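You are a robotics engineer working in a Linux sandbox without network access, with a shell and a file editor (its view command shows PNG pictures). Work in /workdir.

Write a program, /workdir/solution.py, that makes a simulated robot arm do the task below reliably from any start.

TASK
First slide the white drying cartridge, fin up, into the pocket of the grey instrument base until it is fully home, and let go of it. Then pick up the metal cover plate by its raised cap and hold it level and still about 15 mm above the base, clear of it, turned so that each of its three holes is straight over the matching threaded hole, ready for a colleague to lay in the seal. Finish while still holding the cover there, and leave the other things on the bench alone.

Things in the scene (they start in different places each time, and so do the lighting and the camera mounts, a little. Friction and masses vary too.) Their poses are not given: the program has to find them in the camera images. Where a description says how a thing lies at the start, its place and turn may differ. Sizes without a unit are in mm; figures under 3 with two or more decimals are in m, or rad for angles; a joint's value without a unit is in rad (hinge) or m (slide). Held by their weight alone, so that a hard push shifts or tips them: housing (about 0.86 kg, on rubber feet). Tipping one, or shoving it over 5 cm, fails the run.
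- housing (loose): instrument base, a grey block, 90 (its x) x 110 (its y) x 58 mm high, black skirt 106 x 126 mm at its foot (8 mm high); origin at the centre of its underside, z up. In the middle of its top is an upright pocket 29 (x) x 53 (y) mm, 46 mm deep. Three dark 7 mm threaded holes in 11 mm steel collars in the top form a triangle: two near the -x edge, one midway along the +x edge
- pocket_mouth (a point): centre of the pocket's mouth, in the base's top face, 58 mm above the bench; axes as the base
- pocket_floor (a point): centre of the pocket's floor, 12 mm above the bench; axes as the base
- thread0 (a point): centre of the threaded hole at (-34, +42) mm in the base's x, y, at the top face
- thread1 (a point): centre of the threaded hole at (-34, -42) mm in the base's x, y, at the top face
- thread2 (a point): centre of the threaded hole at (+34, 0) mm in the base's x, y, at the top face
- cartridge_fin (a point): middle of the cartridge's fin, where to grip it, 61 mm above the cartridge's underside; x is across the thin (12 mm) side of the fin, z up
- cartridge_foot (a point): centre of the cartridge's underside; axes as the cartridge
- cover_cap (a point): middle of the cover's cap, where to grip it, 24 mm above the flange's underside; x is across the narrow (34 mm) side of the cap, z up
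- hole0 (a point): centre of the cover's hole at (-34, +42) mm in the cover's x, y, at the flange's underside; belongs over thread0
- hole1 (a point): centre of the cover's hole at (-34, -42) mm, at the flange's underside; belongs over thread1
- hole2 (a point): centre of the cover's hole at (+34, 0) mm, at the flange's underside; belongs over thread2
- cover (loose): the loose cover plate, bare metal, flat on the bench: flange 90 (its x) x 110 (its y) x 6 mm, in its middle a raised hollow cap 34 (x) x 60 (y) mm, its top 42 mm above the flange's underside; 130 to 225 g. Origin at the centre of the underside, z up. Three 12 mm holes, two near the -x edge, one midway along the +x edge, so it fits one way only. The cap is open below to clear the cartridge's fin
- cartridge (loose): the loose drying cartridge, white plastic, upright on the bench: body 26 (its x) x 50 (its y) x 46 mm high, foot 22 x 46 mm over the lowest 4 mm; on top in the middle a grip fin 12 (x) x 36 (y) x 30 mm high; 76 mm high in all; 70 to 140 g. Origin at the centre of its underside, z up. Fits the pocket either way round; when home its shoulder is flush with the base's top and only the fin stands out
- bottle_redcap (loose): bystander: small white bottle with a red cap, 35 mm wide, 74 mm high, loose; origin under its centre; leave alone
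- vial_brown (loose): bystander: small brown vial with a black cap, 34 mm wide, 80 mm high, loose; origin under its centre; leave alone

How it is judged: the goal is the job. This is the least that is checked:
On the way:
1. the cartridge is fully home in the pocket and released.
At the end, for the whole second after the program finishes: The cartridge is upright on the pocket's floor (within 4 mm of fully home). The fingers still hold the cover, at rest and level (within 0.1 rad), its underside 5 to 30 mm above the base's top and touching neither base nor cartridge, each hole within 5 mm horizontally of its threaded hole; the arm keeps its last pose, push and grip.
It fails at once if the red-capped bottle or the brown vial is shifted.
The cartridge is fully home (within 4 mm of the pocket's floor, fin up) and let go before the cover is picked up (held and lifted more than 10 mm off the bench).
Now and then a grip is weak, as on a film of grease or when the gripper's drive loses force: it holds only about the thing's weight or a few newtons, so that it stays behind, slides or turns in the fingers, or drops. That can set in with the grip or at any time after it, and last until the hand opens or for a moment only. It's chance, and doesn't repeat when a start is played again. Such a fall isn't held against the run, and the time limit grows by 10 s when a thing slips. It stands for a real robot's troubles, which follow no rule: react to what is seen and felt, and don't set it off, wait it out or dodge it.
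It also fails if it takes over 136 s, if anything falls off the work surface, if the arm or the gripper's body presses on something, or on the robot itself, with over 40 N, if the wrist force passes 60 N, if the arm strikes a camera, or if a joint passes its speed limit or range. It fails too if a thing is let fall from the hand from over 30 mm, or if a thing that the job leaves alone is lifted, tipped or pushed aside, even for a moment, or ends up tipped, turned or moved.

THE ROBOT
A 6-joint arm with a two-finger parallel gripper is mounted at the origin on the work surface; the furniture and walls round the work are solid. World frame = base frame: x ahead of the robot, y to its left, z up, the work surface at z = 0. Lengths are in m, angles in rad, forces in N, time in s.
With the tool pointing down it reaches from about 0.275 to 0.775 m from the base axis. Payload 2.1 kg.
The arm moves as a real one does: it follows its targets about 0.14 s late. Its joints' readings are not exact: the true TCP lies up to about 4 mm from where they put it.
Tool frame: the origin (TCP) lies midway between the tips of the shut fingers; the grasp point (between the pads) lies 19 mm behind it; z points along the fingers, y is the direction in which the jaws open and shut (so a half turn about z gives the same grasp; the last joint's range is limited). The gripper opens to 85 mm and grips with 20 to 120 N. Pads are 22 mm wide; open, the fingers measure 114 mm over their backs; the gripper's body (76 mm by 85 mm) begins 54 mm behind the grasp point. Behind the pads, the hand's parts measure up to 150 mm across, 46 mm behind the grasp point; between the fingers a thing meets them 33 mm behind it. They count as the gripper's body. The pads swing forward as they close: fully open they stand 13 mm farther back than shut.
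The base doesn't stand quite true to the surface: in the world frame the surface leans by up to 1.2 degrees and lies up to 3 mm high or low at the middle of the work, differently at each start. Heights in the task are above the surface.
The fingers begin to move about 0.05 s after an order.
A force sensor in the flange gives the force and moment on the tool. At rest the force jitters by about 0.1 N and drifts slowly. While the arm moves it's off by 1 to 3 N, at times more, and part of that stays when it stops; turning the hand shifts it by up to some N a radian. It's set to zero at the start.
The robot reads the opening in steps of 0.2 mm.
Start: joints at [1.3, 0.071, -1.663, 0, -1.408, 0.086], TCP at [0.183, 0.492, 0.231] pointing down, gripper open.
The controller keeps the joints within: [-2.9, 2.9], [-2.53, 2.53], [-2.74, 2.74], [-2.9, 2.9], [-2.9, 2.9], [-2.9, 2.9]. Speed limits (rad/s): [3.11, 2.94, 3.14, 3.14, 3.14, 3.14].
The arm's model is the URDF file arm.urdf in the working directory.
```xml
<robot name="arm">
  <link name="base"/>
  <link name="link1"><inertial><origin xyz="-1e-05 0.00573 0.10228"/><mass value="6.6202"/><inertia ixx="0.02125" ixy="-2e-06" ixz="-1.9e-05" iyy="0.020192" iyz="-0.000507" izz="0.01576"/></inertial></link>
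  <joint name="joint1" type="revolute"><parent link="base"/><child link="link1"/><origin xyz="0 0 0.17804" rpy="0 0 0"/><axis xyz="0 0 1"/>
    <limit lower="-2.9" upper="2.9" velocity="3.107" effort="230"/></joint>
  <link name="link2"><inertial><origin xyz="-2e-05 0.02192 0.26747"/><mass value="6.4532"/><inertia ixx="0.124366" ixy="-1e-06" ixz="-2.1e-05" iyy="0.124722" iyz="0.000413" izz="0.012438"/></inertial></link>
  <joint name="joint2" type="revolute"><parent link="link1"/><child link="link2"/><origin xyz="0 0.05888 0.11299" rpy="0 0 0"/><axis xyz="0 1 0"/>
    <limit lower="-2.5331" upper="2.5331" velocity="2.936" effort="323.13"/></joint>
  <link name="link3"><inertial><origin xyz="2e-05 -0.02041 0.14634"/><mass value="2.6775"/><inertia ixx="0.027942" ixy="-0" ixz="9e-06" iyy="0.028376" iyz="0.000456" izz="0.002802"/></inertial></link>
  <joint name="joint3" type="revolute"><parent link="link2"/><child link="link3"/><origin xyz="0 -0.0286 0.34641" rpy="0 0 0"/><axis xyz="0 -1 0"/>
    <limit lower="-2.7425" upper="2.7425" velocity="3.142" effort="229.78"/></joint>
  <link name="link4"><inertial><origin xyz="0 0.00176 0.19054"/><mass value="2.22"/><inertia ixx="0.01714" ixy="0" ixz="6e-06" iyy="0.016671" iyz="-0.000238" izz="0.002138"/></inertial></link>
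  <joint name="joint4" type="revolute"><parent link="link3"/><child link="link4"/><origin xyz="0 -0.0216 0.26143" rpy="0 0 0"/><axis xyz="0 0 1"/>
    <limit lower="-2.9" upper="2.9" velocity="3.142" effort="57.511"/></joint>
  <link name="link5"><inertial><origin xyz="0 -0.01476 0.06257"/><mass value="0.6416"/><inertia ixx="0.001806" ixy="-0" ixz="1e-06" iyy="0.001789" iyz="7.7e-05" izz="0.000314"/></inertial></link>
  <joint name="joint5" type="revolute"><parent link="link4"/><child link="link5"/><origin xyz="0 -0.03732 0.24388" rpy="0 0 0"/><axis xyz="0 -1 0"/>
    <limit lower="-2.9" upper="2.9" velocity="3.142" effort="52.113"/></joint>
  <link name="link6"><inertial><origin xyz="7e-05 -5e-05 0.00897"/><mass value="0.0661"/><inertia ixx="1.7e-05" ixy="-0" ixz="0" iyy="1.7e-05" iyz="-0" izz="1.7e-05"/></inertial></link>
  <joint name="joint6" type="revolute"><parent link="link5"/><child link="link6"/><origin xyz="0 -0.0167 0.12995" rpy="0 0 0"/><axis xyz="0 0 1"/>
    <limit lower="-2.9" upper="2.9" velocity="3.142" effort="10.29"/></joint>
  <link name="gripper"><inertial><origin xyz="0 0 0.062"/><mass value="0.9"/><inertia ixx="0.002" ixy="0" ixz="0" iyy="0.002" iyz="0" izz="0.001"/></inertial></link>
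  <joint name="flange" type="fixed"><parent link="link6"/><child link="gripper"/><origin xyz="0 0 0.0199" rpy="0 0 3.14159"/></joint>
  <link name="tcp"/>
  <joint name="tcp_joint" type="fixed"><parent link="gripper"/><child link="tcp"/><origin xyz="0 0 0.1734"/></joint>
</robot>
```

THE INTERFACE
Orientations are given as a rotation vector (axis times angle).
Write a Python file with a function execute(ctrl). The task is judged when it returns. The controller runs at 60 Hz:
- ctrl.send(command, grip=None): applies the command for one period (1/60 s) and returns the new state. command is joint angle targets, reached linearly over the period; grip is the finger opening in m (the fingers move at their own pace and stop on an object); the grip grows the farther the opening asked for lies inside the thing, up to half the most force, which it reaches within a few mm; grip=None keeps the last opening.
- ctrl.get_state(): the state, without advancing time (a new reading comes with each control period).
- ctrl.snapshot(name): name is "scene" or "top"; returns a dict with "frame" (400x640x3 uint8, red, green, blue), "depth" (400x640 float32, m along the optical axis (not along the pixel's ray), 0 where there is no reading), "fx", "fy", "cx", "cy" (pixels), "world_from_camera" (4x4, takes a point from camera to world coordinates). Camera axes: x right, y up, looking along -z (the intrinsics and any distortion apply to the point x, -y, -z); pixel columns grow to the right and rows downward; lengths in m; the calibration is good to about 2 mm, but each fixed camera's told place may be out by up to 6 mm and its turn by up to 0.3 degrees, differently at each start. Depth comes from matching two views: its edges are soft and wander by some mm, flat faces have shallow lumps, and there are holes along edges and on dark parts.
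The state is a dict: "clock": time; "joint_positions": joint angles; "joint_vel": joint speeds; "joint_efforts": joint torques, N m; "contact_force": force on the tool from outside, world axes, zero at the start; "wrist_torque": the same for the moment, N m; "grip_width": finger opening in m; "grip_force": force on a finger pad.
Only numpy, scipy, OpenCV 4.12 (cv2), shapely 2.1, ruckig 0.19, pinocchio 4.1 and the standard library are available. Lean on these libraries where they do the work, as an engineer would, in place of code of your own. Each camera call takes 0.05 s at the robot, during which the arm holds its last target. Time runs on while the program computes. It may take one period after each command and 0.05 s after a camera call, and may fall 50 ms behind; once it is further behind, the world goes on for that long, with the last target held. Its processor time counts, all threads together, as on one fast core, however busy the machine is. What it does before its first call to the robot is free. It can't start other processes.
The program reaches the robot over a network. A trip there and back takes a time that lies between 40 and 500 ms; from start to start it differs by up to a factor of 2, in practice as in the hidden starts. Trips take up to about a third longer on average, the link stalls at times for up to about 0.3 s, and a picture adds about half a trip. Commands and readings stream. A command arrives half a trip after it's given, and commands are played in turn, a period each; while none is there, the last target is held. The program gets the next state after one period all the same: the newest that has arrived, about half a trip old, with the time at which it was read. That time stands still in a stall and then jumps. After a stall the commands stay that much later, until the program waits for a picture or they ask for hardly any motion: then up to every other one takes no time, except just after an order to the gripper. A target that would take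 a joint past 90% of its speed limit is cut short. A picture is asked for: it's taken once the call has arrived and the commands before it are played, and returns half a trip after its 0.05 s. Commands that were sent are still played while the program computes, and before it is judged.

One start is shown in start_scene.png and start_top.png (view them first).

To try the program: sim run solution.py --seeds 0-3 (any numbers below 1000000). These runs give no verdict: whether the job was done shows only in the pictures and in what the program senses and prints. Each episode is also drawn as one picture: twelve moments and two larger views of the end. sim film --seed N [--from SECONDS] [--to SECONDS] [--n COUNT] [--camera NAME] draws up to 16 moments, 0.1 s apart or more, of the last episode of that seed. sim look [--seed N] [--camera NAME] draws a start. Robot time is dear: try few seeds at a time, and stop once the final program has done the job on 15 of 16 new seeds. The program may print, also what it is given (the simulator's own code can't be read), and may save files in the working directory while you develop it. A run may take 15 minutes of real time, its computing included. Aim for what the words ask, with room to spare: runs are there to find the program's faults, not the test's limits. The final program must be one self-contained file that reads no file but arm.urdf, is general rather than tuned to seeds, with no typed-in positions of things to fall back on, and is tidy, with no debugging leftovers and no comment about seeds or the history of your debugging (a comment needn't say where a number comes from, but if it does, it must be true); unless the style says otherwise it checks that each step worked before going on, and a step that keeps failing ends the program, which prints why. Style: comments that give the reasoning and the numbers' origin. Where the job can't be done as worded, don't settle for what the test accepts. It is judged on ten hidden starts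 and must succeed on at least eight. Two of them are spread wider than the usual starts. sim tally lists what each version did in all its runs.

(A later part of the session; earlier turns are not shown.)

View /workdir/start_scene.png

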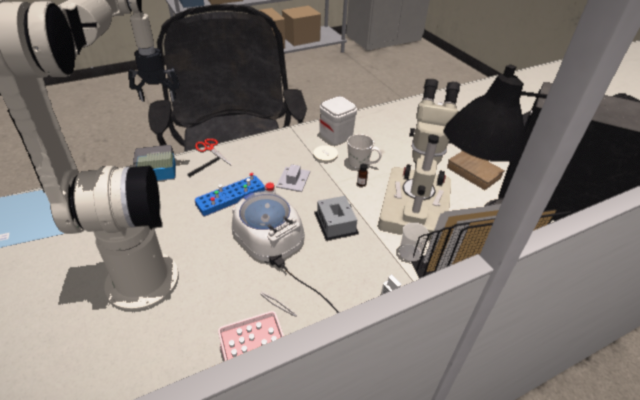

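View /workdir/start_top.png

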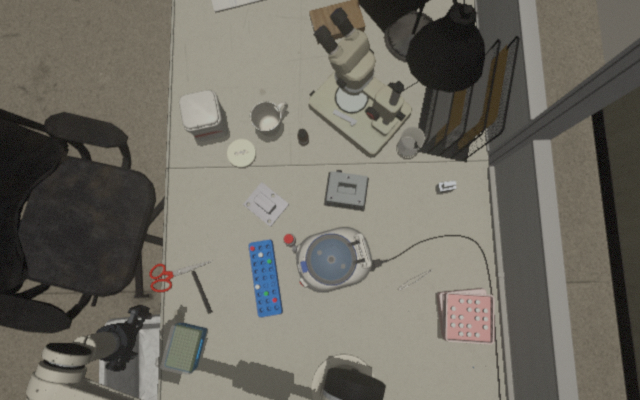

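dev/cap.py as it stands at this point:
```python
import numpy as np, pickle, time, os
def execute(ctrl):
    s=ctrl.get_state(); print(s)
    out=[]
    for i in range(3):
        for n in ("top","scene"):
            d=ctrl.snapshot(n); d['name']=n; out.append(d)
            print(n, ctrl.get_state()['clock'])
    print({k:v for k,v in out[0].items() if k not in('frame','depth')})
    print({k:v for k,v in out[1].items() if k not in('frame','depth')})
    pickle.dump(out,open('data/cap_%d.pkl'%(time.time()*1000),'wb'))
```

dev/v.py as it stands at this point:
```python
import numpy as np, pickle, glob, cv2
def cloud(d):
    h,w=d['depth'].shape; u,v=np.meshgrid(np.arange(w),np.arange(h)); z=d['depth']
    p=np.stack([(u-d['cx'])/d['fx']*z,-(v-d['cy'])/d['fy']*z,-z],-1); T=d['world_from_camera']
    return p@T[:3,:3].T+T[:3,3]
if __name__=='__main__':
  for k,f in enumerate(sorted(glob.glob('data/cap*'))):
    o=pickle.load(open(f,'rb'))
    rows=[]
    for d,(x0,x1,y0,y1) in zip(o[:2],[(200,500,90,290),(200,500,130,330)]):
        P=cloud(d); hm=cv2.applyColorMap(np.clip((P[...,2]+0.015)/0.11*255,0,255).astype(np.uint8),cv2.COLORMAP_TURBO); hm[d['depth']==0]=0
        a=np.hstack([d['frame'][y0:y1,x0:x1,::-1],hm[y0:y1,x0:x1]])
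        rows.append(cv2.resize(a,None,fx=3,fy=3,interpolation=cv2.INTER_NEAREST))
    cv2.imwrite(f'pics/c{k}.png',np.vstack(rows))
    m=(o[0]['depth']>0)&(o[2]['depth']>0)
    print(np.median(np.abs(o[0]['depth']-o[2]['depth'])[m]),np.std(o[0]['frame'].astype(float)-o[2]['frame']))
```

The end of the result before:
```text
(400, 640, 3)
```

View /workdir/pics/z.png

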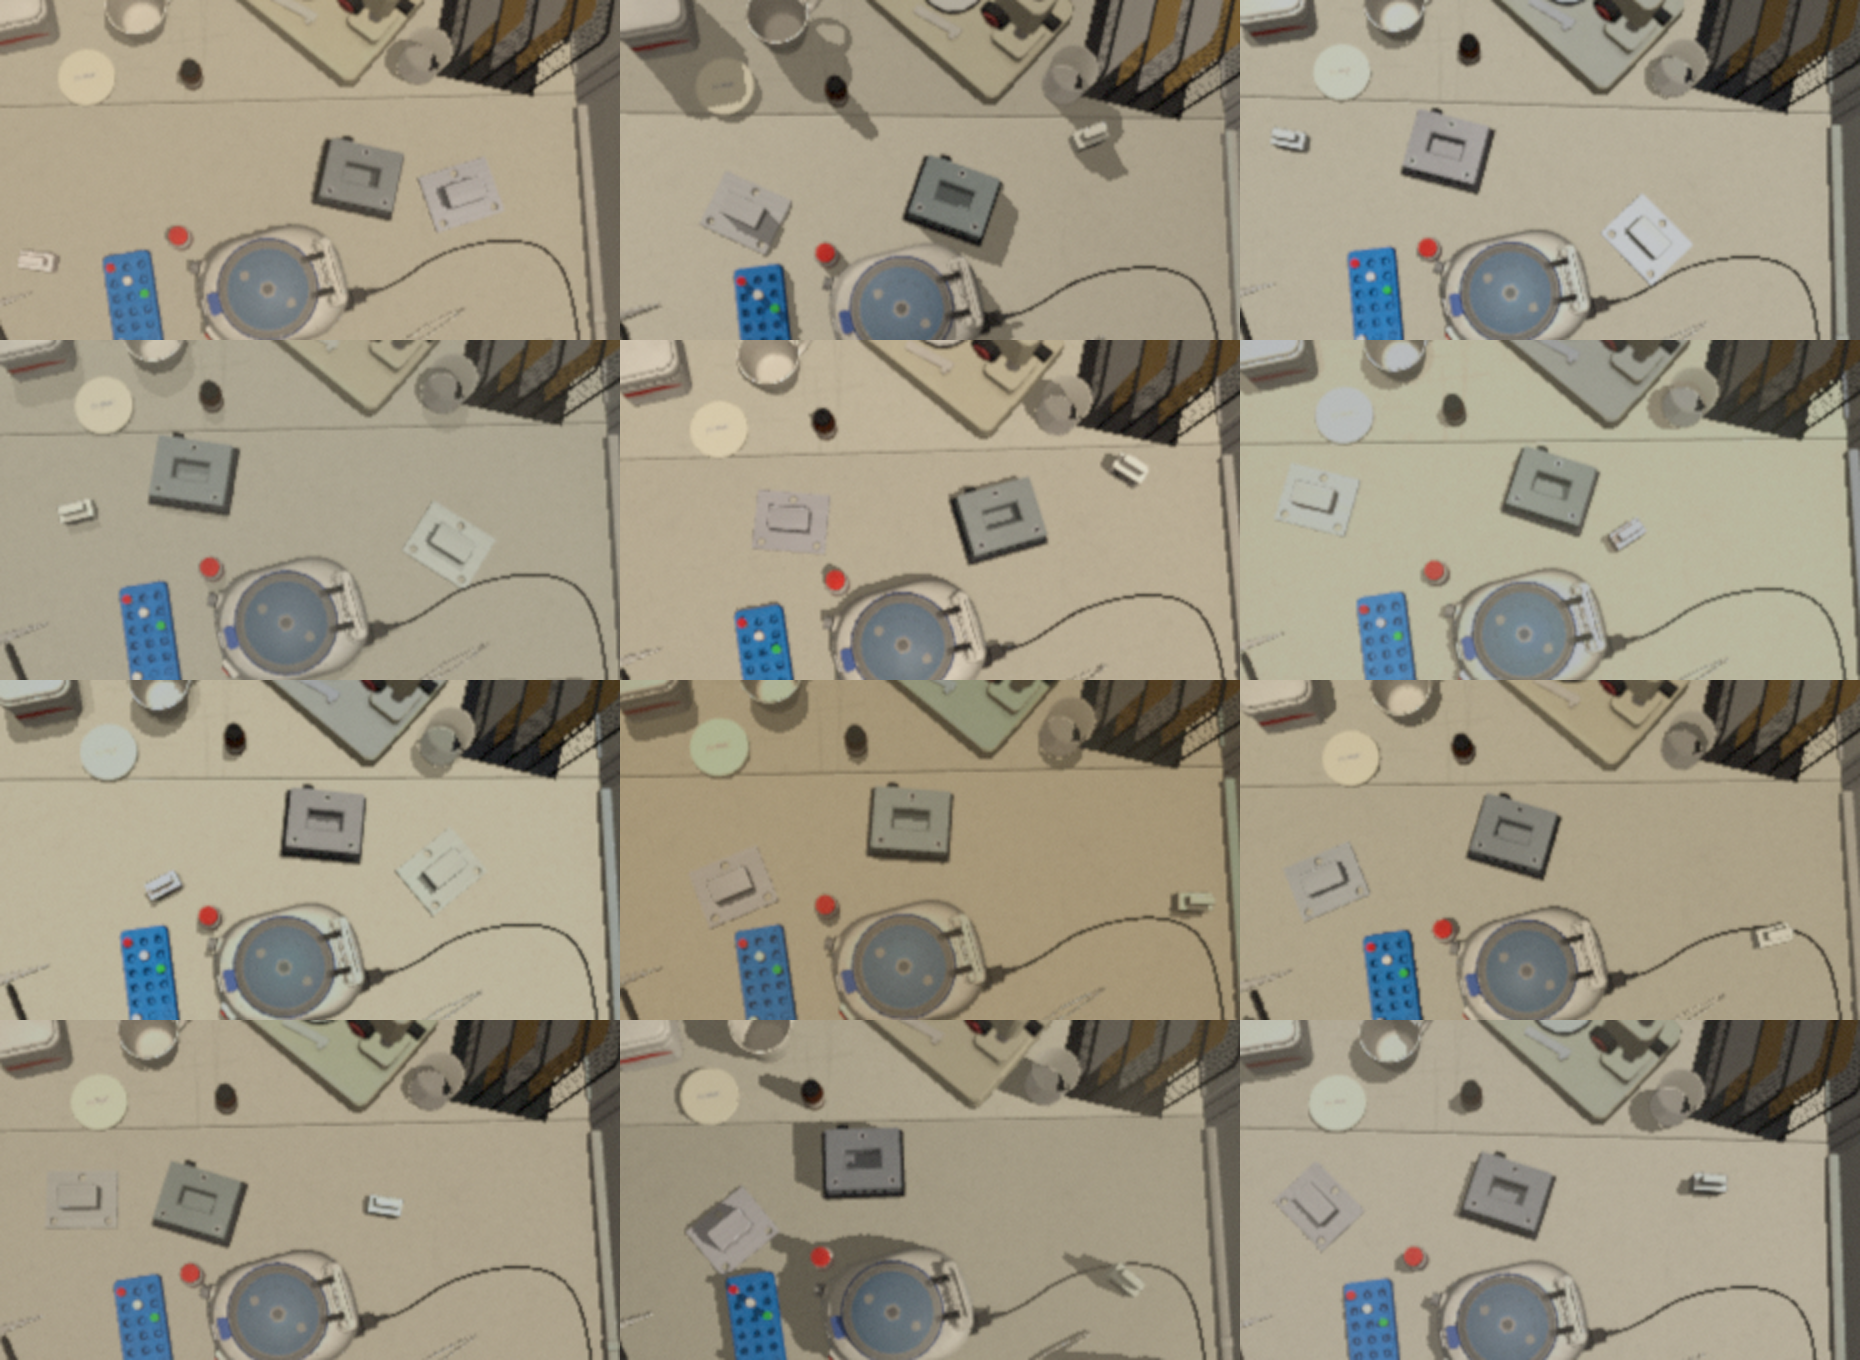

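```bash
cd /workdir; cat > dev/cap.py <<'E'
import numpy as np, pickle, time, os
def execute(ctrl):
    out=[]
    for i in range(2):
        for n in ("top","scene"):
            d=ctrl.snapshot(n); d['name']=n; out.append(d)
    f='data/cap_%d.pkl'%(time.time()*1e6); print(f,ctrl.get_state()['clock'])
    pickle.dump(out,open(f,'wb'))
E
sim run dev/cap.py --seeds 10-21 | grep -E "seed|data"
python - <<'E'
import sys; sys.path.insert(0,'dev')
from v import *
f=sorted(glob.glob('data/cap*'))[1]; o=pickle.load(open(f,'rb'))
a,b=cloud(o[0]),cloud(o[2])
np.set_printoptions(linewidth=200,precision=0,suppress=True)
print(a[176:190,300:350:2,2]*1000)
d=(a-b)[150:220,380:400,2]; d=d[abs(d)<.03]; print(d.std()*1000)
print(np.median(a[240:265,320:345,2]), a[60:140,330:420,2].max())
P=a; hm=cv2.applyColorMap(np.clip((P[...,2])/0.5*255,0,255).astype(np.uint8),cv2.COLORMAP_TURBO); hm[o[0]['depth']==0]=0
cv2.imwrite('pics/z.png',cv2.resize(hm,None,fx=2,fy=2))
E
```

View /workdir/pics/z.png

```text
seed 10: ran (4.25 s)
    data/cap_1799219516649635.pkl 2.65
seed 11: ran (3.97 s)
    data/cap_1799219515137062.pkl 2.4833
seed 12: ran (3.91 s)
    data/cap_1799219515520793.pkl 2.4167
seed 13: ran (4.41 s)
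    data/cap_1799219516570937.pkl 2.875
seed 14: ran (3.85 s)
    data/cap_1799219521961173.pkl 2.3583
seed 15: ran (4.23 s)
    data/cap_1799219523929719.pkl 2.725
seed 16: ran (4.73 s)
    data/cap_1799219525725966.pkl 3.1917
seed 17: ran (4.72 s)
    data/cap_1799219524544772.pkl 3.1583
seed 18: ran (4.61 s)
    data/cap_1799219529591515.pkl 3.0417
seed 19: ran (3.72 s)
    data/cap_1799219530707475.pkl 2.2
seed 20: ran (4.28 s)
    data/cap_1799219531634734.pkl 2.75
seed 21: ran (4.6 s)
    data/cap_1799219533185954.pkl 3.0417
[[  -0.   -2.   29.   53.   54.   60.   61.   60.   62.   55.   51.   59.   51.   60.   53.   49.   56.   58.   64.   62.   60.   37.   10.    1.   -3.]
 [  -4.   -3.   18.   54.   59.   60.   62.   54.   50.   55.   51.   52.   44.   46.   48.   45.   49.   62.   61.   61.   54.   44.    9.    2.    2.]
 [  -2.    2.   16.   47.   55.   57.   56.   53.   44.   38.   46.   40.   35.   34.   38.   34.   46.   55.   59.   62.   58.   48.   12.    1.    3.]
 [   0.    4.   11.   51.   57.   56.   65.   53.   38.   30.   25.   27.   28.   24.   22.   25.   32.   51.   58.   61.   61.   46.    8.    5.    1.]
 [  -1.    1.   13.   43.   54.   58.   54.   51.   28.   22.   17.   15.   14.   18.   10.   16.   27.   56.   58.   61.   60.   44.   13.    1.    2.]
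 [   1.    1.   12.   38.   55.   56.   53.   45.   23.   13.   13.    8.   17.   10.   14.   17.   27.   50.   57.   58.   57.   37.    7.    5.   -2.]
 [  -5.    2.   11.   42.   59.   61.   58.   46.   24.   17.   13.    8.   11.    7.   11.   11.   28.   51.   58.   59.   57.   39.   17.    2.    2.]
 [   3.    2.   13.   41.   57.   59.   55.   50.   25.   14.   16.    5.   14.   15.   12.   13.   27.   57.   55.   59.   58.   42.   13.    5.    5.]
 [  -2.   -6.   11.   42.   58.   56.   57.   49.   24.   16.   20.   15.   14.   18.   15.   20.   27.   54.   54.   53.   57.   39.    5.   10.    4.]
 [   1.   -4.   14.   46.   54.   59.   61.   54.   36.   28.   28.   26.   22.   21.   24.   29.   36.   49.   57.   54.   60.   41.    9.    5.    2.]
 [   0.    2.    8.   45.   61.   56.   58.   51. 1379. 1379. 1379. 1379.   38.   36.   39.   43.   42.   53.   53.   62.   52.   37.    6.   -0.   -0.]
 [   2.   10.   19.   50.   61.   59.   61.   54.   52.   52.   57.   55.   45.   48.   49.   54.   55.   53.   59.   60.   58.   39.    7.    4.    6.]
 [  -1.    6.   12.   44.   61.   56.   62.   55.   55.   55.   58.   62.   58.   52.   57.   50.   58.   54.   49.   56.   53.   45.   13.    4.    3.]
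 [   1.    0.   14.   45.   60.   57.   61.   61.   59.   62.   63.   59.   61.   57.   60.   56.   61.   57.   58.   58.   55.   44.   10.    6.    3.]]
4.436648212541127
0.12390062312223837 1.3792273518936005
```

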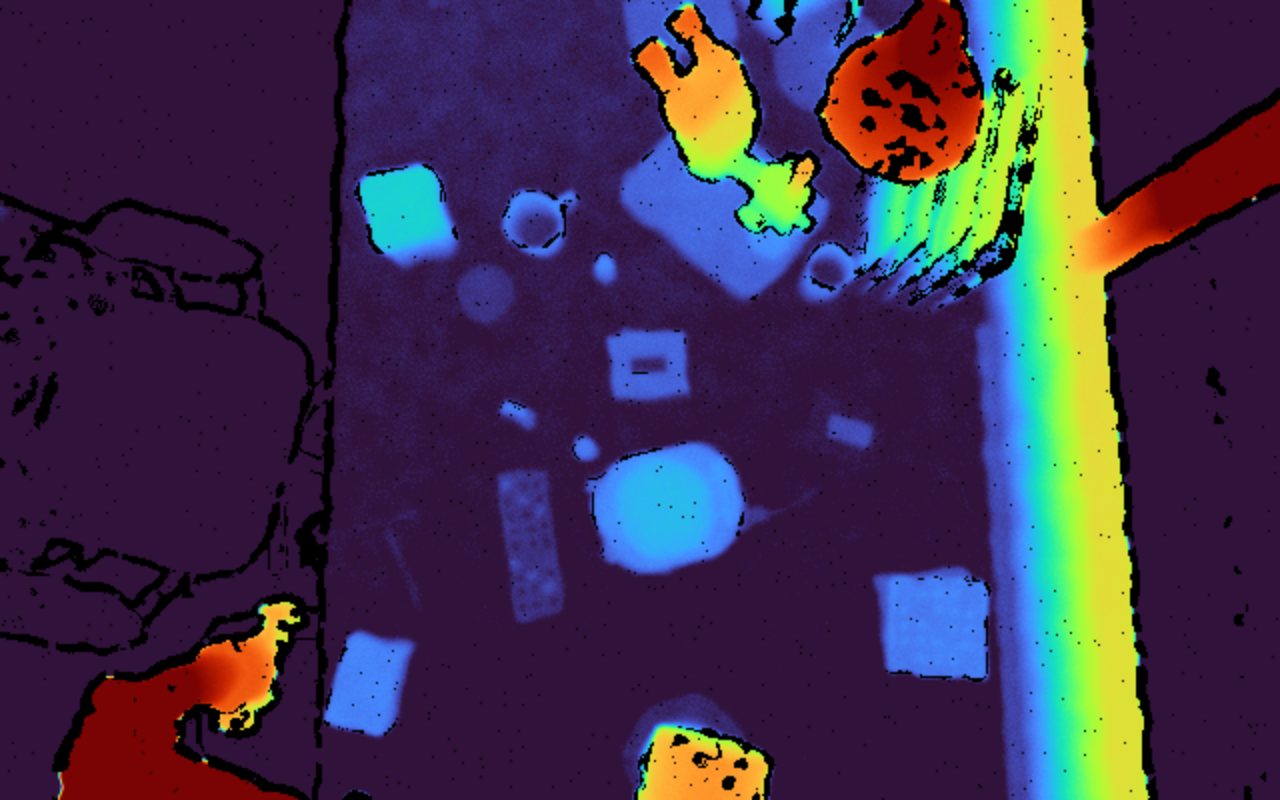

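```bash
cd /workdir; cat > dev/p1.py <<'E'
from dataclasses import dataclass

import cv2
import numpy as np
import pinocchio as pin
import ruckig
import shapely
from scipy import ndimage
from scipy.spatial.transform import Rotation

cv2.setNumThreads(1)        # all threads' time counts, so more would gain nothing

MM = 1e-3


class Failure(Exception):
    """A step that cannot be done; the message says why."""


# ---------------------------------------------------------------- poses

def pose(xyz=(0, 0, 0), rotvec=(0, 0, 0)):
    T = np.eye(4)
    T[:3, :3] = cv2.Rodrigues(np.array(rotvec, float))[0]
    T[:3, 3] = xyz
    return T


def flat(x, y, z, yaw):
    return pose((x, y, z), (0, 0, yaw))


def up(dz):
    return pose((0, 0, dz))


def yaw_of(T):
    return np.arctan2(T[1, 0], T[0, 0])


def tilt_of(T):
    return np.arccos(np.clip(T[2, 2], -1, 1))


def apply(T, points):
    return np.asarray(points) @ T[:3, :3].T + T[:3, 3]


inv = np.linalg.inv
HALF_TURN = flat(0, 0, 0, np.pi)


# ---------------------------------------------------------------- shapes (sizes from the task)

def box(size_x, size_y, z0, z1, paint, x=0, y=0):
    """A box given in mm. Like faces of boxes with the same paint number look alike."""
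    return (np.array([x - size_x / 2, y - size_y / 2, z0]) * MM,
            np.array([x + size_x / 2, y + size_y / 2, z1]) * MM, paint)


@dataclass(frozen=True)
class Shape:
    name: str
    boxes: tuple
    rings: tuple = ()       # radii of the circles round each of HOLES, largest first
    ring_z: float = 0.0     # height of the face they lie in

    def corners(self):
        return np.array([(x, y, z) for lo, hi, _ in self.boxes for x in (lo[0], hi[0])
                         for y in (lo[1], hi[1]) for z in (lo[2], hi[2])])


HOLES = np.array([(-34, 42, 0), (-34, -42, 0), (34, 0, 0)]) * MM
BASE_TOP, POCKET_FLOOR = 58 * MM, 12 * MM
BASE = Shape("base", (box(106, 126, 0, 8, 0), box(29, 53, 8, 12, 1),
                      box(30.5, 110, 8, 58, 2, x=29.75), box(30.5, 110, 8, 58, 2, x=-29.75),
                      box(30, 28.5, 8, 58, 2, y=40.75), box(30, 28.5, 8, 58, 2, y=-40.75)),
             rings=(5.5 * MM, 3.5 * MM), ring_z=BASE_TOP)
COVER = Shape("cover", (box(90, 110, 0, 6, 0), box(34, 60, 6, 42, 1)), rings=(6 * MM,), ring_z=6 * MM)
CARTRIDGE = Shape("cartridge", (box(22, 46, 0, 4, 0), box(26, 50, 4, 46, 0), box(12, 36, 46, 76, 1)))


# ---------------------------------------------------------------- cameras

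class View:
    """The mean of some pictures from one camera, with the camera's pose in the bench frame."""

    def __init__(self, shots, placed=None):
        shot = shots[0]
        self.colour = np.mean([s["frame"] for s in shots], axis=0, dtype=np.float32)
        depths = np.array([s["depth"] for s in shots])
        self.depth = depths.sum(0) / np.maximum((depths > 0).sum(0), 1)
        self.focal = np.array([shot["fx"], -shot["fy"]])
        self.centre = np.array([shot["cx"], shot["cy"]])
        self.T = np.array(shot["world_from_camera"] if placed is None else placed)

    def rays(self, pixels):
        """Directions in the camera frame, of unit depth."""
        xy = (pixels - self.centre) / self.focal
        return np.concatenate([xy, -np.ones_like(xy[..., :1])], -1)

    def project(self, points):
        p = apply(inv(self.T), points)
        return p[..., :2] / -p[..., 2:] * self.focal + self.centre

    def cloud(self):
        v, u = np.nonzero(self.depth)
        return apply(self.T, self.rays(np.c_[u, v]) * self.depth[v, u, None])

    def bench(self):
        """The bench frame as this camera sees it: the world frame, leant and raised onto the surface."""
        p = self.cloud()[::3]
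        p = p[(np.abs(p[:, :2] - WORK_MIDDLE) < (0.2, 0.4)).all(1)]
        A = np.c_[p[:, :2] - WORK_MIDDLE, np.ones(len(p))]
        plane = np.zeros(3)
        for band in (25 * MM, 12 * MM, 8 * MM, 6 * MM, 6 * MM):
            near = np.abs(p[:, 2] - A @ plane) < band
            plane = np.linalg.lstsq(A[near], p[near, 2], rcond=None)[0]
        return plane


WORK_MIDDLE = np.array([0.525, 0.0])    # halfway along the arm's reach, straight ahead


def bench_frame(plane):
    slope_x, slope_y, height = plane
    return pose((*WORK_MIDDLE, height), (slope_y, -slope_x, 0)) @ pose((*-WORK_MIDDLE, 0))


class HeightMap:
    """The bench seen straight from above, on a grid about as fine as the top camera's pixels."""
    CELL = 3 * MM
    CORNER = np.array([0.05, -0.6])
    SIZE = (270, 400)

    def __init__(self, view):
        p = view.cloud()
        cell = np.rint((p[:, :2] - self.CORNER) / self.CELL).astype(int)
        keep = ((cell >= 0) & (cell < self.SIZE)).all(1) & (p[:, 2] > -0.03)
        self.points = p[keep]
        height = np.full(self.SIZE, -1, np.float32)
        np.maximum.at(height, tuple(cell[keep].T), self.points[:, 2])
        self.known = (height > -1).astype(np.float32)
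        self.height = height * self.known

    def search(self, shape, lie=np.eye(4), turn=np.pi, count=3):
        """The best few (misfit, pose) of a shape that lies as `lie` says, by its heights and the bare rim round it."""
        corners = apply(lie, shape.corners())
        n = int(np.hypot(*corners[:, :2].T).max() / self.CELL) + 5
        H, W = np.minimum(self.height, 0.12), self.known
        best, best_yaw = np.full(self.SIZE, np.inf), np.zeros(self.SIZE)
        for yaw in np.arange(0, turn, np.pi / 18):
            template = np.zeros((2 * n + 1, 2 * n + 1), np.float32)
            for c in sorted(apply(flat(0, 0, 0, yaw), corners).reshape(-1, 8, 3), key=lambda c: c[:, 2].max()):
                outline = cv2.convexHull(np.rint((c[:, 1::-1] / self.CELL + n) * 16).astype(np.int32))
                cv2.fillConvexPoly(template, outline, float(c[:, 2].max()), shift=4)
            mask = cv2.dilate((template > 0).astype(np.float32), np.ones((7, 7)))
            template = cv2.GaussianBlur(template, (0, 0), 1.3)
            error = (cv2.filter2D(W * H * H, -1, mask) - 2 * cv2.filter2D(W * H, -1, mask * template)
                     + cv2.filter2D(W, -1, mask * template ** 2))
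            seen = cv2.filter2D(W, -1, mask * template ** 2)
            # Relative to the error on bare bench, so 0 is a perfect match and 1 is nothing there.
            misfit = np.where(seen > 0.4 * (template ** 2).sum(), error / np.maximum(seen, 1e-9), np.inf)
            best_yaw[misfit < best] = yaw
            best = np.minimum(best, misfit)
        found = []
        for _ in range(count):
            i, j = np.unravel_index(best.argmin(), self.SIZE)
            found.append((best[i, j], flat(*(self.CORNER + np.array([i, j]) * self.CELL), 0, best_yaw[i, j]) @ lie))
            best[max(i - 10, 0):i + 11, max(j - 10, 0):j + 11] = np.inf
        return found


# ---------------------------------------------------------------- fitting shapes to pictures

TILE = 8
# Eight samples a pixel, no two in one row or column, so that an edge's place shows to 1/8 pixel.
SUBPIXELS = np.array([((i + 0.5) / 8 - 0.5, (i * 3 % 8 + 0.5) / 8 - 0.5) for i in range(8)])
FACES = 14      # labels for each part: 2 paints x 6 faces ...


class Patch:
    """The piece of a view round one part, compared with a drawing of the parts' shapes.

    Colours and lighting are unknown, so each face gets the colour that suits it best in each
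    tile of 8 x 8 pixels. Only the outlines then carry information, and shadows do little harm.
    """

    def __init__(self, view, shape, T, others=(), hidden=(), margin=5):
        self.view, self.shape = view, shape
        pixels = view.project(apply(T, shape.corners()))
        limit = np.array(view.depth.shape[::-1])
        size = np.minimum(np.ceil((np.ptp(pixels, axis=0) + 2 * margin) / TILE).astype(int), limit // TILE) * TILE
        u, v = np.clip(np.rint((pixels.min(0) + pixels.max(0) - size) / 2).astype(int), 0, limit - size)
        self.w, self.h = size
        self.window = np.s_[v:v + self.h, u:u + self.w]
        grid = np.stack(np.meshgrid(np.arange(u, u + self.w), np.arange(v, v + self.h)), -1)
        self.rays = (view.rays(grid[:, :, None] + SUBPIXELS).reshape(-1, 3) @ view.T[:3, :3].T).T.astype(np.float32)
        self.pixel_index = np.arange(self.h * self.w).repeat(len(SUBPIXELS))
        depth = -view.T[2, 3] / np.minimum(self.rays[2], -1e-3)
        self.backdrop = depth.astype(np.float32), np.zeros(len(depth), int)
        for k, (other, T_other) in enumerate(others):
            self.backdrop = self.cast(other, T_other, 21 * (k + 1) + 1)
        # Pixels count for nothing where the hand, or anything else well in front, hides the scene.
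        drawn = self.cast(shape, T)[0]
        covered = np.zeros(len(drawn), bool)
        for other, T_other in hidden:
            covered |= self.cast(other, T_other)[0] < np.minimum(drawn, self.backdrop[0])
        nearest = cv2.erode(drawn.reshape(self.h, self.w, -1).min(2), np.ones((9, 9)))
        measured = view.depth[self.window]
        blocked = ndimage.binary_dilation((measured > 0) & (measured < nearest - 0.04), iterations=3)
        self.usable = ~(covered.reshape(self.h, self.w, -1).any(2) | blocked)
        self.depth_usable = ndimage.binary_erosion(self.usable, iterations=2, border_value=1) & (measured > 0)

    def cast(self, shape, T, first_label=1):
        """Depth and face label of every ray, with the shape drawn over the backdrop."""
        depth, label = (a.copy() for a in self.backdrop)
        origin = apply(inv(T), self.view.T[:3, 3]).astype(np.float32)
        rays = T[:3, :3].T.astype(np.float32) @ self.rays
        slowness = 1 / np.where(rays == 0, np.float32(1e-9), rays)
        for lo, hi, paint in shape.boxes:
            a = (lo - origin).astype(np.float32)[:, None] * slowness
            b = (hi - origin).astype(np.float32)[:, None] * slowness
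            entries = np.minimum(a, b)
            entry = entries.max(0)
            hit = np.flatnonzero((entry < np.maximum(a, b).min(0)) & (entry < depth))
            axis = entries[:, hit].argmax(0)
            face = 6 * paint + 2 * axis + (rays[axis, hit] < 0)
            if shape.rings and abs(hi[2] - shape.ring_z) < 1e-6:
                xy = origin[:2, None] + rays[:2, hit] * entry[hit]
                radius = np.hypot(*(xy[:, None] - HOLES.T[:2, :, None])).min(0)
                for k, ring in enumerate(shape.rings):
                    face[(axis == 2) & (radius < ring)] = 18 + k
            depth[hit], label[hit] = entry[hit], first_label + face
        return depth, label

    def tiles(self, image):
        return image.reshape(self.h // TILE, TILE, self.w // TILE, TILE, -1).swapaxes(1, 2).reshape(
            self.h * self.w // TILE ** 2, TILE ** 2, -1)

    def draw(self, T, blur, labels=None):
        """Each face's share of each pixel, and the depth image, both blurred like the camera's."""
        depth, label = self.cast(self.shape, T)
        if labels is None:
            labels = np.flatnonzero(np.bincount(label))
        column = np.zeros(128, int)
        column[labels] = np.arange(len(labels))
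        shares = np.bincount(self.pixel_index * len(labels) + column[label], minlength=self.h * self.w * len(labels))
        shares = shares.reshape(self.h, self.w, -1).astype(np.float32) / len(SUBPIXELS)
        shares = cv2.GaussianBlur(shares, (0, 0), np.hypot(COLOUR_BLUR, blur))
        depth = cv2.GaussianBlur(depth.reshape(self.h, self.w, -1).mean(2), (0, 0), DEPTH_BLUR)
        return self.tiles(shares), depth[self.depth_usable], labels

    def compare(self, T, blur=0.0, nudged=()):
        """Robust misfit at pose T; for pairs of nudged poses also the Gauss-Newton system."""
        colour = self.view.colour[self.window]
        colour = self.tiles(cv2.GaussianBlur(colour, (0, 0), blur) if blur else colour)
        usable = self.tiles(self.usable).astype(np.float32)
        A, depth, labels = self.draw(T, blur)
        eye = np.eye(len(labels), dtype=np.float32)

        def paint(target, weight):
            """Face colours: one overall, plus a restrained change for each tile."""
            At = (A * weight).swapaxes(1, 2)
            gram, moment = At @ A, At @ target
            overall = np.linalg.solve(gram.sum(0) + 1e-3 * eye, moment.sum(0))
            return overall + np.linalg.solve(gram + 0.3 * eye, moment - gram @ overall)

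        weight = usable
        for _ in range(3):
            colours = paint(colour, weight)
            residual = (colour - A @ colours) / COLOUR_NOISE
            size = np.sqrt(1 + (residual ** 2).sum(2, keepdims=True))
            weight = usable / size
        gap = self.view.depth[self.window][self.depth_usable] - depth
        gap = (gap - (np.median(gap) if len(gap) else 0)) / DEPTH_NOISE
        gap_size = np.sqrt(1 + gap ** 2)
        misfit = (usable * (size - 1)).sum() + DEPTH_WEIGHT * (gap_size - 1).sum()
        self.last = colour, A @ colours, usable
        if not nudged:
            return misfit
        J, Jd = [], []
        for pair in nudged:
            (A1, d1, _), (A0, d0, _) = (self.draw(P, blur, labels) for P in pair)
            change = (A1 - A0) @ colours / (2 * COLOUR_NOISE)
            J.append(((change - A @ paint(change, weight)) * np.sqrt(weight)).ravel())
            change = (d1 - d0) / (2 * DEPTH_NOISE)
            Jd.append((change - change.sum() / max(len(change), 1)) * np.sqrt(DEPTH_WEIGHT / gap_size))
        J = np.c_[J, Jd]
        r = np.r_[(residual * np.sqrt(weight)).ravel(), gap * np.sqrt(DEPTH_WEIGHT / gap_size)]
        return J @ J.T, J @ r


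COLOUR_BLUR, DEPTH_BLUR = 0.5, 1.6      # pixels
COLOUR_NOISE, DEPTH_NOISE, DEPTH_WEIGHT = 5.0, 5 * MM, 0.5
SLIDE = (0, 1, 5)               # freedoms of a part: x, y, z and turns about them, in its own frame
FREE = (0, 1, 2, 3, 4, 5)


def fit(patches, T, freedoms=SLIDE, blurs=(1.2, 1.2, 0.7, 0.7, 0, 0, 0, 0)):
    """Refine a part's pose, from blurred pictures (a wide catch) to sharp ones."""
    corners = patches[0].shape.corners()
    middle = pose((corners.min(0) + corners.max(0)) / 2)
    # One unit of any freedom moves the outline by about 1 mm, a third of a pixel.
    units = np.diag([MM] * 3 + [2 * MM / np.ptp(corners, axis=0).max()] * 3)[list(freedoms)]

    def moved(twist):
        return T @ middle @ pose(twist[:3], twist[3:]) @ inv(middle)

    for blur in blurs:
        systems = [p.compare(T, blur, [(moved(u), moved(-u)) for u in units]) for p in patches]
        H, g = (sum(terms) for terms in zip(*systems))
        step = 1.5 * np.linalg.solve(H + 0.5 * np.eye(len(units)), g)
        T = moved(np.clip(step, -3, 3) @ units)
    return T
E
cat > dev/t1.py <<'E'
import sys,glob,pickle,time; sys.path.insert(0,'dev')
from p1 import *
np.set_printoptions(linewidth=200,precision=1,suppress=True)
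def pic(p,T):
    p.compare(T); 
    un=lambda a:a.reshape(p.h//8,p.w//8,8,8,-1).swapaxes(1,2).reshape(p.h,p.w,-1)
    c,m,u=map(un,p.last); out=np.zeros((72,144,3),np.uint8)
    out[:p.h,:p.w]=c[:72,:72,::-1]; out[:p.h,72:72+p.w]=np.clip(m*u,0,255)[:72,:72,::-1]; return out
f3=lambda T:np.array([T[0,3]*1e3,T[1,3]*1e3,np.degrees(yaw_of(T))])
if __name__=='__main__':
  rows=[]
  for k,f in enumerate(sorted(glob.glob('data/cap*'))):
    o=pickle.load(open(f,'rb')); t0=time.process_time()
    top,sc=View(o[0:4:2]),View(o[1:4:2]); pl=[v.bench() for v in (top,sc)]
    for v,p in zip((top,sc),pl): v.T=inv(bench_frame(p))@v.T
    hm=HeightMap(top); print(k,pl[0]*1e3,pl[1]*1e3); row=[]
    for sh in (BASE,COVER,CARTRIDGE):
        c=hm.search(sh); T0=c[0][1]
        p=Patch(top,sh,T0); T=fit([p],T0); m=[p.compare(T),p.compare(T@HALF_TURN)]
        if m[1]<m[0]: T=T@HALF_TURN
        T=fit([p],T,blurs=(0,0,0))
        if sh is BASE: S=np.eye(4)
        ps=Patch(sc,sh,S@T); Ts=fit([ps],S@T,blurs=(2,2,2,1.2,1.2,.7,.7,0,0,0,0))
        if sh is BASE: S=pose(Ts[:3,3]-T[:3,3])
        print('  ',sh.name,np.array([x[0]*100 for x in c]),f3(T),'coarse',f3(T)[:2]-f3(T0)[:2],'flip',np.array(m)-min(m),'scene',f3(Ts)-f3(T if sh is BASE else S@T), round(ps.usable.mean(),2))
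        row+= [pic(p,T),pic(ps,Ts)]
    rows.append(np.hstack(row)); print('  t',time.process_time()-t0)
  cv2.imwrite('pics/z.png',cv2.resize(np.vstack(rows[:10]),None,fx=2.2,fy=2.2,interpolation=cv2.INTER_NEAREST))
E
OMP_NUM_THREADS=1 python dev/t1.py
```

View /workdir/pics/z.png

```text
0 [ 5.5 15.3  4.8] [ 3.6 17.2 -2.2]
   base [ 3.  41.7 43. ] [547.3  73.7 -16.9] coarse [-0.7 -1.3] flip [138.7   0. ] scene [-6.2  6.6 -0.3] 0.89
   cover [ 5.7 38.6 42. ] [ 535.1 -352.2  -54.7] coarse [-0.9  1.8] flip [56.5  0. ] scene [ 1.6 -1.8  0.4] 0.16
   cartridge [ 5.5 16.4 16.7] [490.1 243.2 149. ] coarse [-0.9 -2.8] flip [0. 0.] scene [-2.4  0.5 -6.6] 0.76
  t 2.220912931
1 [17.   2.3  0.9] [19.2  4.  -4.7]
   base [ 3.9 40.8 41.3] [576.7  42.8   3.2] coarse [-1.3 -2.2] flip [  0. 107.] scene [-0.3  4.  -0.1] 0.93
   cover [ 3.5 34.2 35.5] [ 477.7 -256.3  -16.7] coarse [ 1.7 -1.3] flip [52.4  0. ] scene [ 0.3  0.4 -0.7] 0.81
   cartridge [ 5.8 11.5 14.6] [506.  239.8 158. ] coarse [-3.  -3.2] flip [0. 0.] scene [-0.7  0.   4.1] 0.86
  t 2.218467586
2 [-18.7   1.7   2.7] [-11.7   0.9   1. ]
   base [ 2.1 37.5 41.8] [549.4 -20.2  17.9] coarse [-1.6  0.8] flip [ 0.  91.9] scene [ 6.9 -8.8 -0.2] 0.9
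   cover [ 5.2 31.5 37.5] [ 569.7 -281.3   12.4] coarse [0.7 0.7] flip [ 0.  27.5] scene [ 0.8 -0.7 -0.7] 0.57
   cartridge [ 6.3  9.9 21.1] [586.2 354.5   4.5] coarse [ 2.2 -2.5] flip [0. 0.] scene [-0.1 -0.  -4.3] 1.0
  t 2.383105765
3 [-0.7 12.  10.4] [-6.6 13.6  6.8]
   base [ 2.2 38.4 44. ] [ 531.1 -111.8  -19.8] coarse [-1.9 -0.8] flip [126.6   0. ] scene [-4.2 -1.2  0.1] 1.0
   cover [ 9.7 34.5 40.8] [ 515.8 -279.7   13.4] coarse [ 0.8 -0.7] flip [ 0.  30.6] scene [ 0.5 -1.4 -0.2] 0.56
   cartridge [ 2.3 17.5 18.8] [515.2 218.5 118.1] coarse [ 0.2 -3.5] flip [0. 0.] scene [-0.1  0.6  4.8] 0.92
  t 2.2706616670000006
4 [ 3.7 -6.2 -9.6] [ 2.3 -7.6 -6.6]
   base [ 2.4 37.2 42.6] [519.7 -49.7 -19. ] coarse [-1.3  1.3] flip [76.8  0. ] scene [ 1.3  0.8 -0.1] 0.95
   cover [ 4.  32.9 38.4] [496.8 260.5 158. ] coarse [-0.2 -0.5] flip [ 0.  28.2] scene [-0.3 -0.6 -3.1] 0.87
   cartridge [ 6.  14.8 20.8] [ 614.9 -254.2   22.3] coarse [0.9 0.8] flip [0. 0.] scene [-0.2  0.4  0.4] 0.92
  t 2.242650237000001
5 [16.1 -8.4  3.8] [ 14.9 -12.7  -2.9]
   base [ 3.5 41.7 42.5] [578.7 133.7 -13.2] coarse [ 0.7 -1.3] flip [111.7   0. ] scene [ 3.1 -3.9  0.1] 0.96
   cover [ 5.2 32.6 36. ] [ 451.9 -174.4  -44.9] coarse [2.9 2.6] flip [293.   0.] scene [ 0.2 -2.   0.1] 1.0
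   cartridge [ 5.9 14.6 20.9] [587.2 372.9 171.3] coarse [-2.8  0.9] flip [0. 0.] scene [-1.1  0.  -0.9] 1.0
  t 2.3675152799999992
6 [-11.2   4.7  -4.3] [-11.3   3.9   4.3]
   base [ 3.4 41.2 45.1] [593.4 166.2  -9.6] coarse [ 0.4 -1.8] flip [91.4  0. ] scene [-7.5 -5.8 -0.5] 0.99
   cover [ 4.7 29.6 38.4] [ 480.  -218.   -33.7] coarse [1. 1.] flip [193.9   0. ] scene [ 0.7  2.9 -0.3] 0.97
   cartridge [ 4.  12.1 16. ] [538.2 338.7  12.4] coarse [-0.8 -3.3] flip [0. 0.] scene [ 0.7 -2.5 -5. ] 1.0
  t 2.215493245000001
7 [-13.6  11.4   1.8] [-14.   10.7   5.8]
   base [ 3.9 38.8 43.6] [ 529.5 -113.7  -14.1] coarse [-0.5  0.3] flip [62.9  0. ] scene [ 3.1  0.7 -0.2] 0.99
   cover [ 4.5 31.2 37.6] [ 502.2 -272.7   15.4] coarse [-3.8  0.3] flip [ 0.  81.1] scene [-0.4 -0.8  0.3] 0.64
   cartridge [ 3.4 15.3 16.7] [414.6 371.  172.3] coarse [-1.4 -4. ] flip [0. 0.] scene [-0.3 -0.4  0.9] 0.94
  t 2.250096712999998
8 [ 6.6 -9.3 -0.1] [10.9 -5.2  0.9]
   base [ 3.3 38.  45.9] [ 545.3 -115.    14.5] coarse [0.3 2. ] flip [  0.  113.4] scene [0.7 0.4 0.1] 0.99
   cover [ 4.4 35.7 42. ] [552.3 198.4  -6.1] coarse [-1.7 -2.6] flip [46.1  0. ] scene [ 0.2  0.4 -0.1] 0.88
   cartridge [ 8.7 14.3 17.6] [ 614.9 -309.5  144. ] coarse [0.9 2.5] flip [0. 0.] scene [-0.6 -1.5  1.3] 0.53
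  t 2.131563359000001
9 [-1.  17.9  2.9] [ 5.  18.6 -3. ]
   base [ 2.8 34.6 42.9] [576.7 -10.2 -18.3] coarse [-1.3 -1.2] flip [66.6  0. ] scene [ 3.4 -5.7 -0.3] 0.93
   cover [ 5.1 33.  38.2] [568.2 342.4 -14.8] coarse [-0.8  0.4] flip [145.3   0. ] scene [ 1.4  2.3 -0.5] 1.0
   cartridge [ 2.8 14.7 18.4] [ 507.4 -120.7   32. ] coarse [ 1.4 -0.7] flip [0. 0.] scene [-0.8 -0.4 -0.8] 0.96
  t 2.0890795030000007
10 [ 0.8 16.1 -0.3] [ 3.5 15.6 -0.1]
   base [ 3.8 35.4 46. ] [569.6  16.   -5.4] coarse [0.6 1. ] flip [106.2   0. ] scene [ 6.3  1.6 -0. ] 0.93
   cover [ 4.7 36.7 43.6] [481.  282.2  22. ] coarse [2.  0.2] flip [ 0.  54.3] scene [-1.2 -0.2 -0.2] 0.85
   cartridge [ 5.6  9.  15.4] [ 442.5 -395.   177.7] coarse [-0.5  1. ] flip [0. 0.] scene [0. 0. 0.] 0.0
  t 2.1126298949999978
11 [ -3.1 -11.9   7.3] [-1.4 -6.1 -1. ]
   base [ 2.8 35.6 43.2] [577.4 -39.2  -6.1] coarse [-0.6 -0.2] flip [ 0.  83.7] scene [ 9.6 10.8 -0.4] 1.0
   cover [ 6.4 34.3 45.6] [ 507.5 -220.1   38.7] coarse [ 1.5 -1.1] flip [ 0. 73.] scene [-0.5 -1.2 -0.3] 0.95
   cartridge [ 3.7 11.6 17.8] [482.9 202.9  27.9] coarse [-2.1 -1.1] flip [0. 0.] scene [ 0.2  0.6 -2.9] 0.78
  t 2.119708496000001
12 [13.7  7.1 -2.5] [16.9  7.3  2.2]
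   base [ 3.  39.1 42.2] [573.9  51.  -16.8] coarse [-1.1 -0. ] flip [104.7   0. ] scene [ 1.9 -8.3 -0.5] 0.94
   cover [ 5.5 29.1 39.3] [508.4 339.8  22.4] coarse [ 2.4 -2.2] flip [ 0. 55.] scene [ 0.2 -0.1 -0.9] 0.98
   cartridge [ 3.8 11.7 20.2] [ 415.1 -332.4    9.9] coarse [-0.9  0.6] flip [0. 0.] scene [-0.7 -0.6  0.3] 0.37
  t 2.0654951429999997
13 [11.5 11.8 -5.6] [ 8.9  8.8 -1.4]
   base [ 2.7 42.  43.1] [539.4 152.3 -17.6] coarse [ 0.4 -0.7] flip [68.3  0. ] scene [-12.3  -8.3  -0.5] 0.89
   cover [ 6.3 34.4 40.1] [550.2 335.1  -0.1] coarse [-0.8 -3.9] flip [ 0.  38.6] scene [ 0.2 -1.1 -1. ] 0.84
   cartridge [ 5.5 12.2 18. ] [ 527.4 -129.   170.2] coarse [0.4 0. ] flip [0. 0.] scene [-0.5 -0.6 -1.1] 1.0
  t 1.9909199030000018
14 [  8.4 -16.4   6.8] [ 14.4 -12.6   4.3]
   base [ 2.6 36.2 43.7] [587.7  59.9   0.9] coarse [ 0.7 -0.1] flip [ 0.  70.5] scene [3.2 1.2 0.1] 0.94
   cover [ 4.7 33.1 37.8] [ 487.5  259.3 -145.4] coarse [ 2.5 -1.7] flip [52.3  0. ] scene [ 0.4 -1.5  6. ] 0.83
   cartridge [ 6.  14.7 17.2] [ 401.4 -325.7  139.1] coarse [0.4 1.3] flip [0. 0.] scene [-0.4 -0.8  2.3] 0.44
  t 2.0251907130000006
15 [-17.3  -5.2   7.2] [-14.3  -4.7   9.2]
   base [ 2.4 43.4 43.4] [565.1  37.6 -16.7] coarse [-0.9  1.6] flip [69.6  0. ] scene [-3.2 -2.6  0. ] 0.93
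   cover [ 6.  27.3 40.3] [543.8 327.7 -44.2] coarse [-1.2 -5.3] flip [17.9  0. ] scene [-1.   0.6 -0. ] 0.95
   cartridge [ 4.5 11.1 16.6] [ 587.3 -267.2   -1.1] coarse [ 0.3 -0.2] flip [0. 0.] scene [ 0.8 -1.2 -1.8] 0.9
  t 2.015530778999995
```

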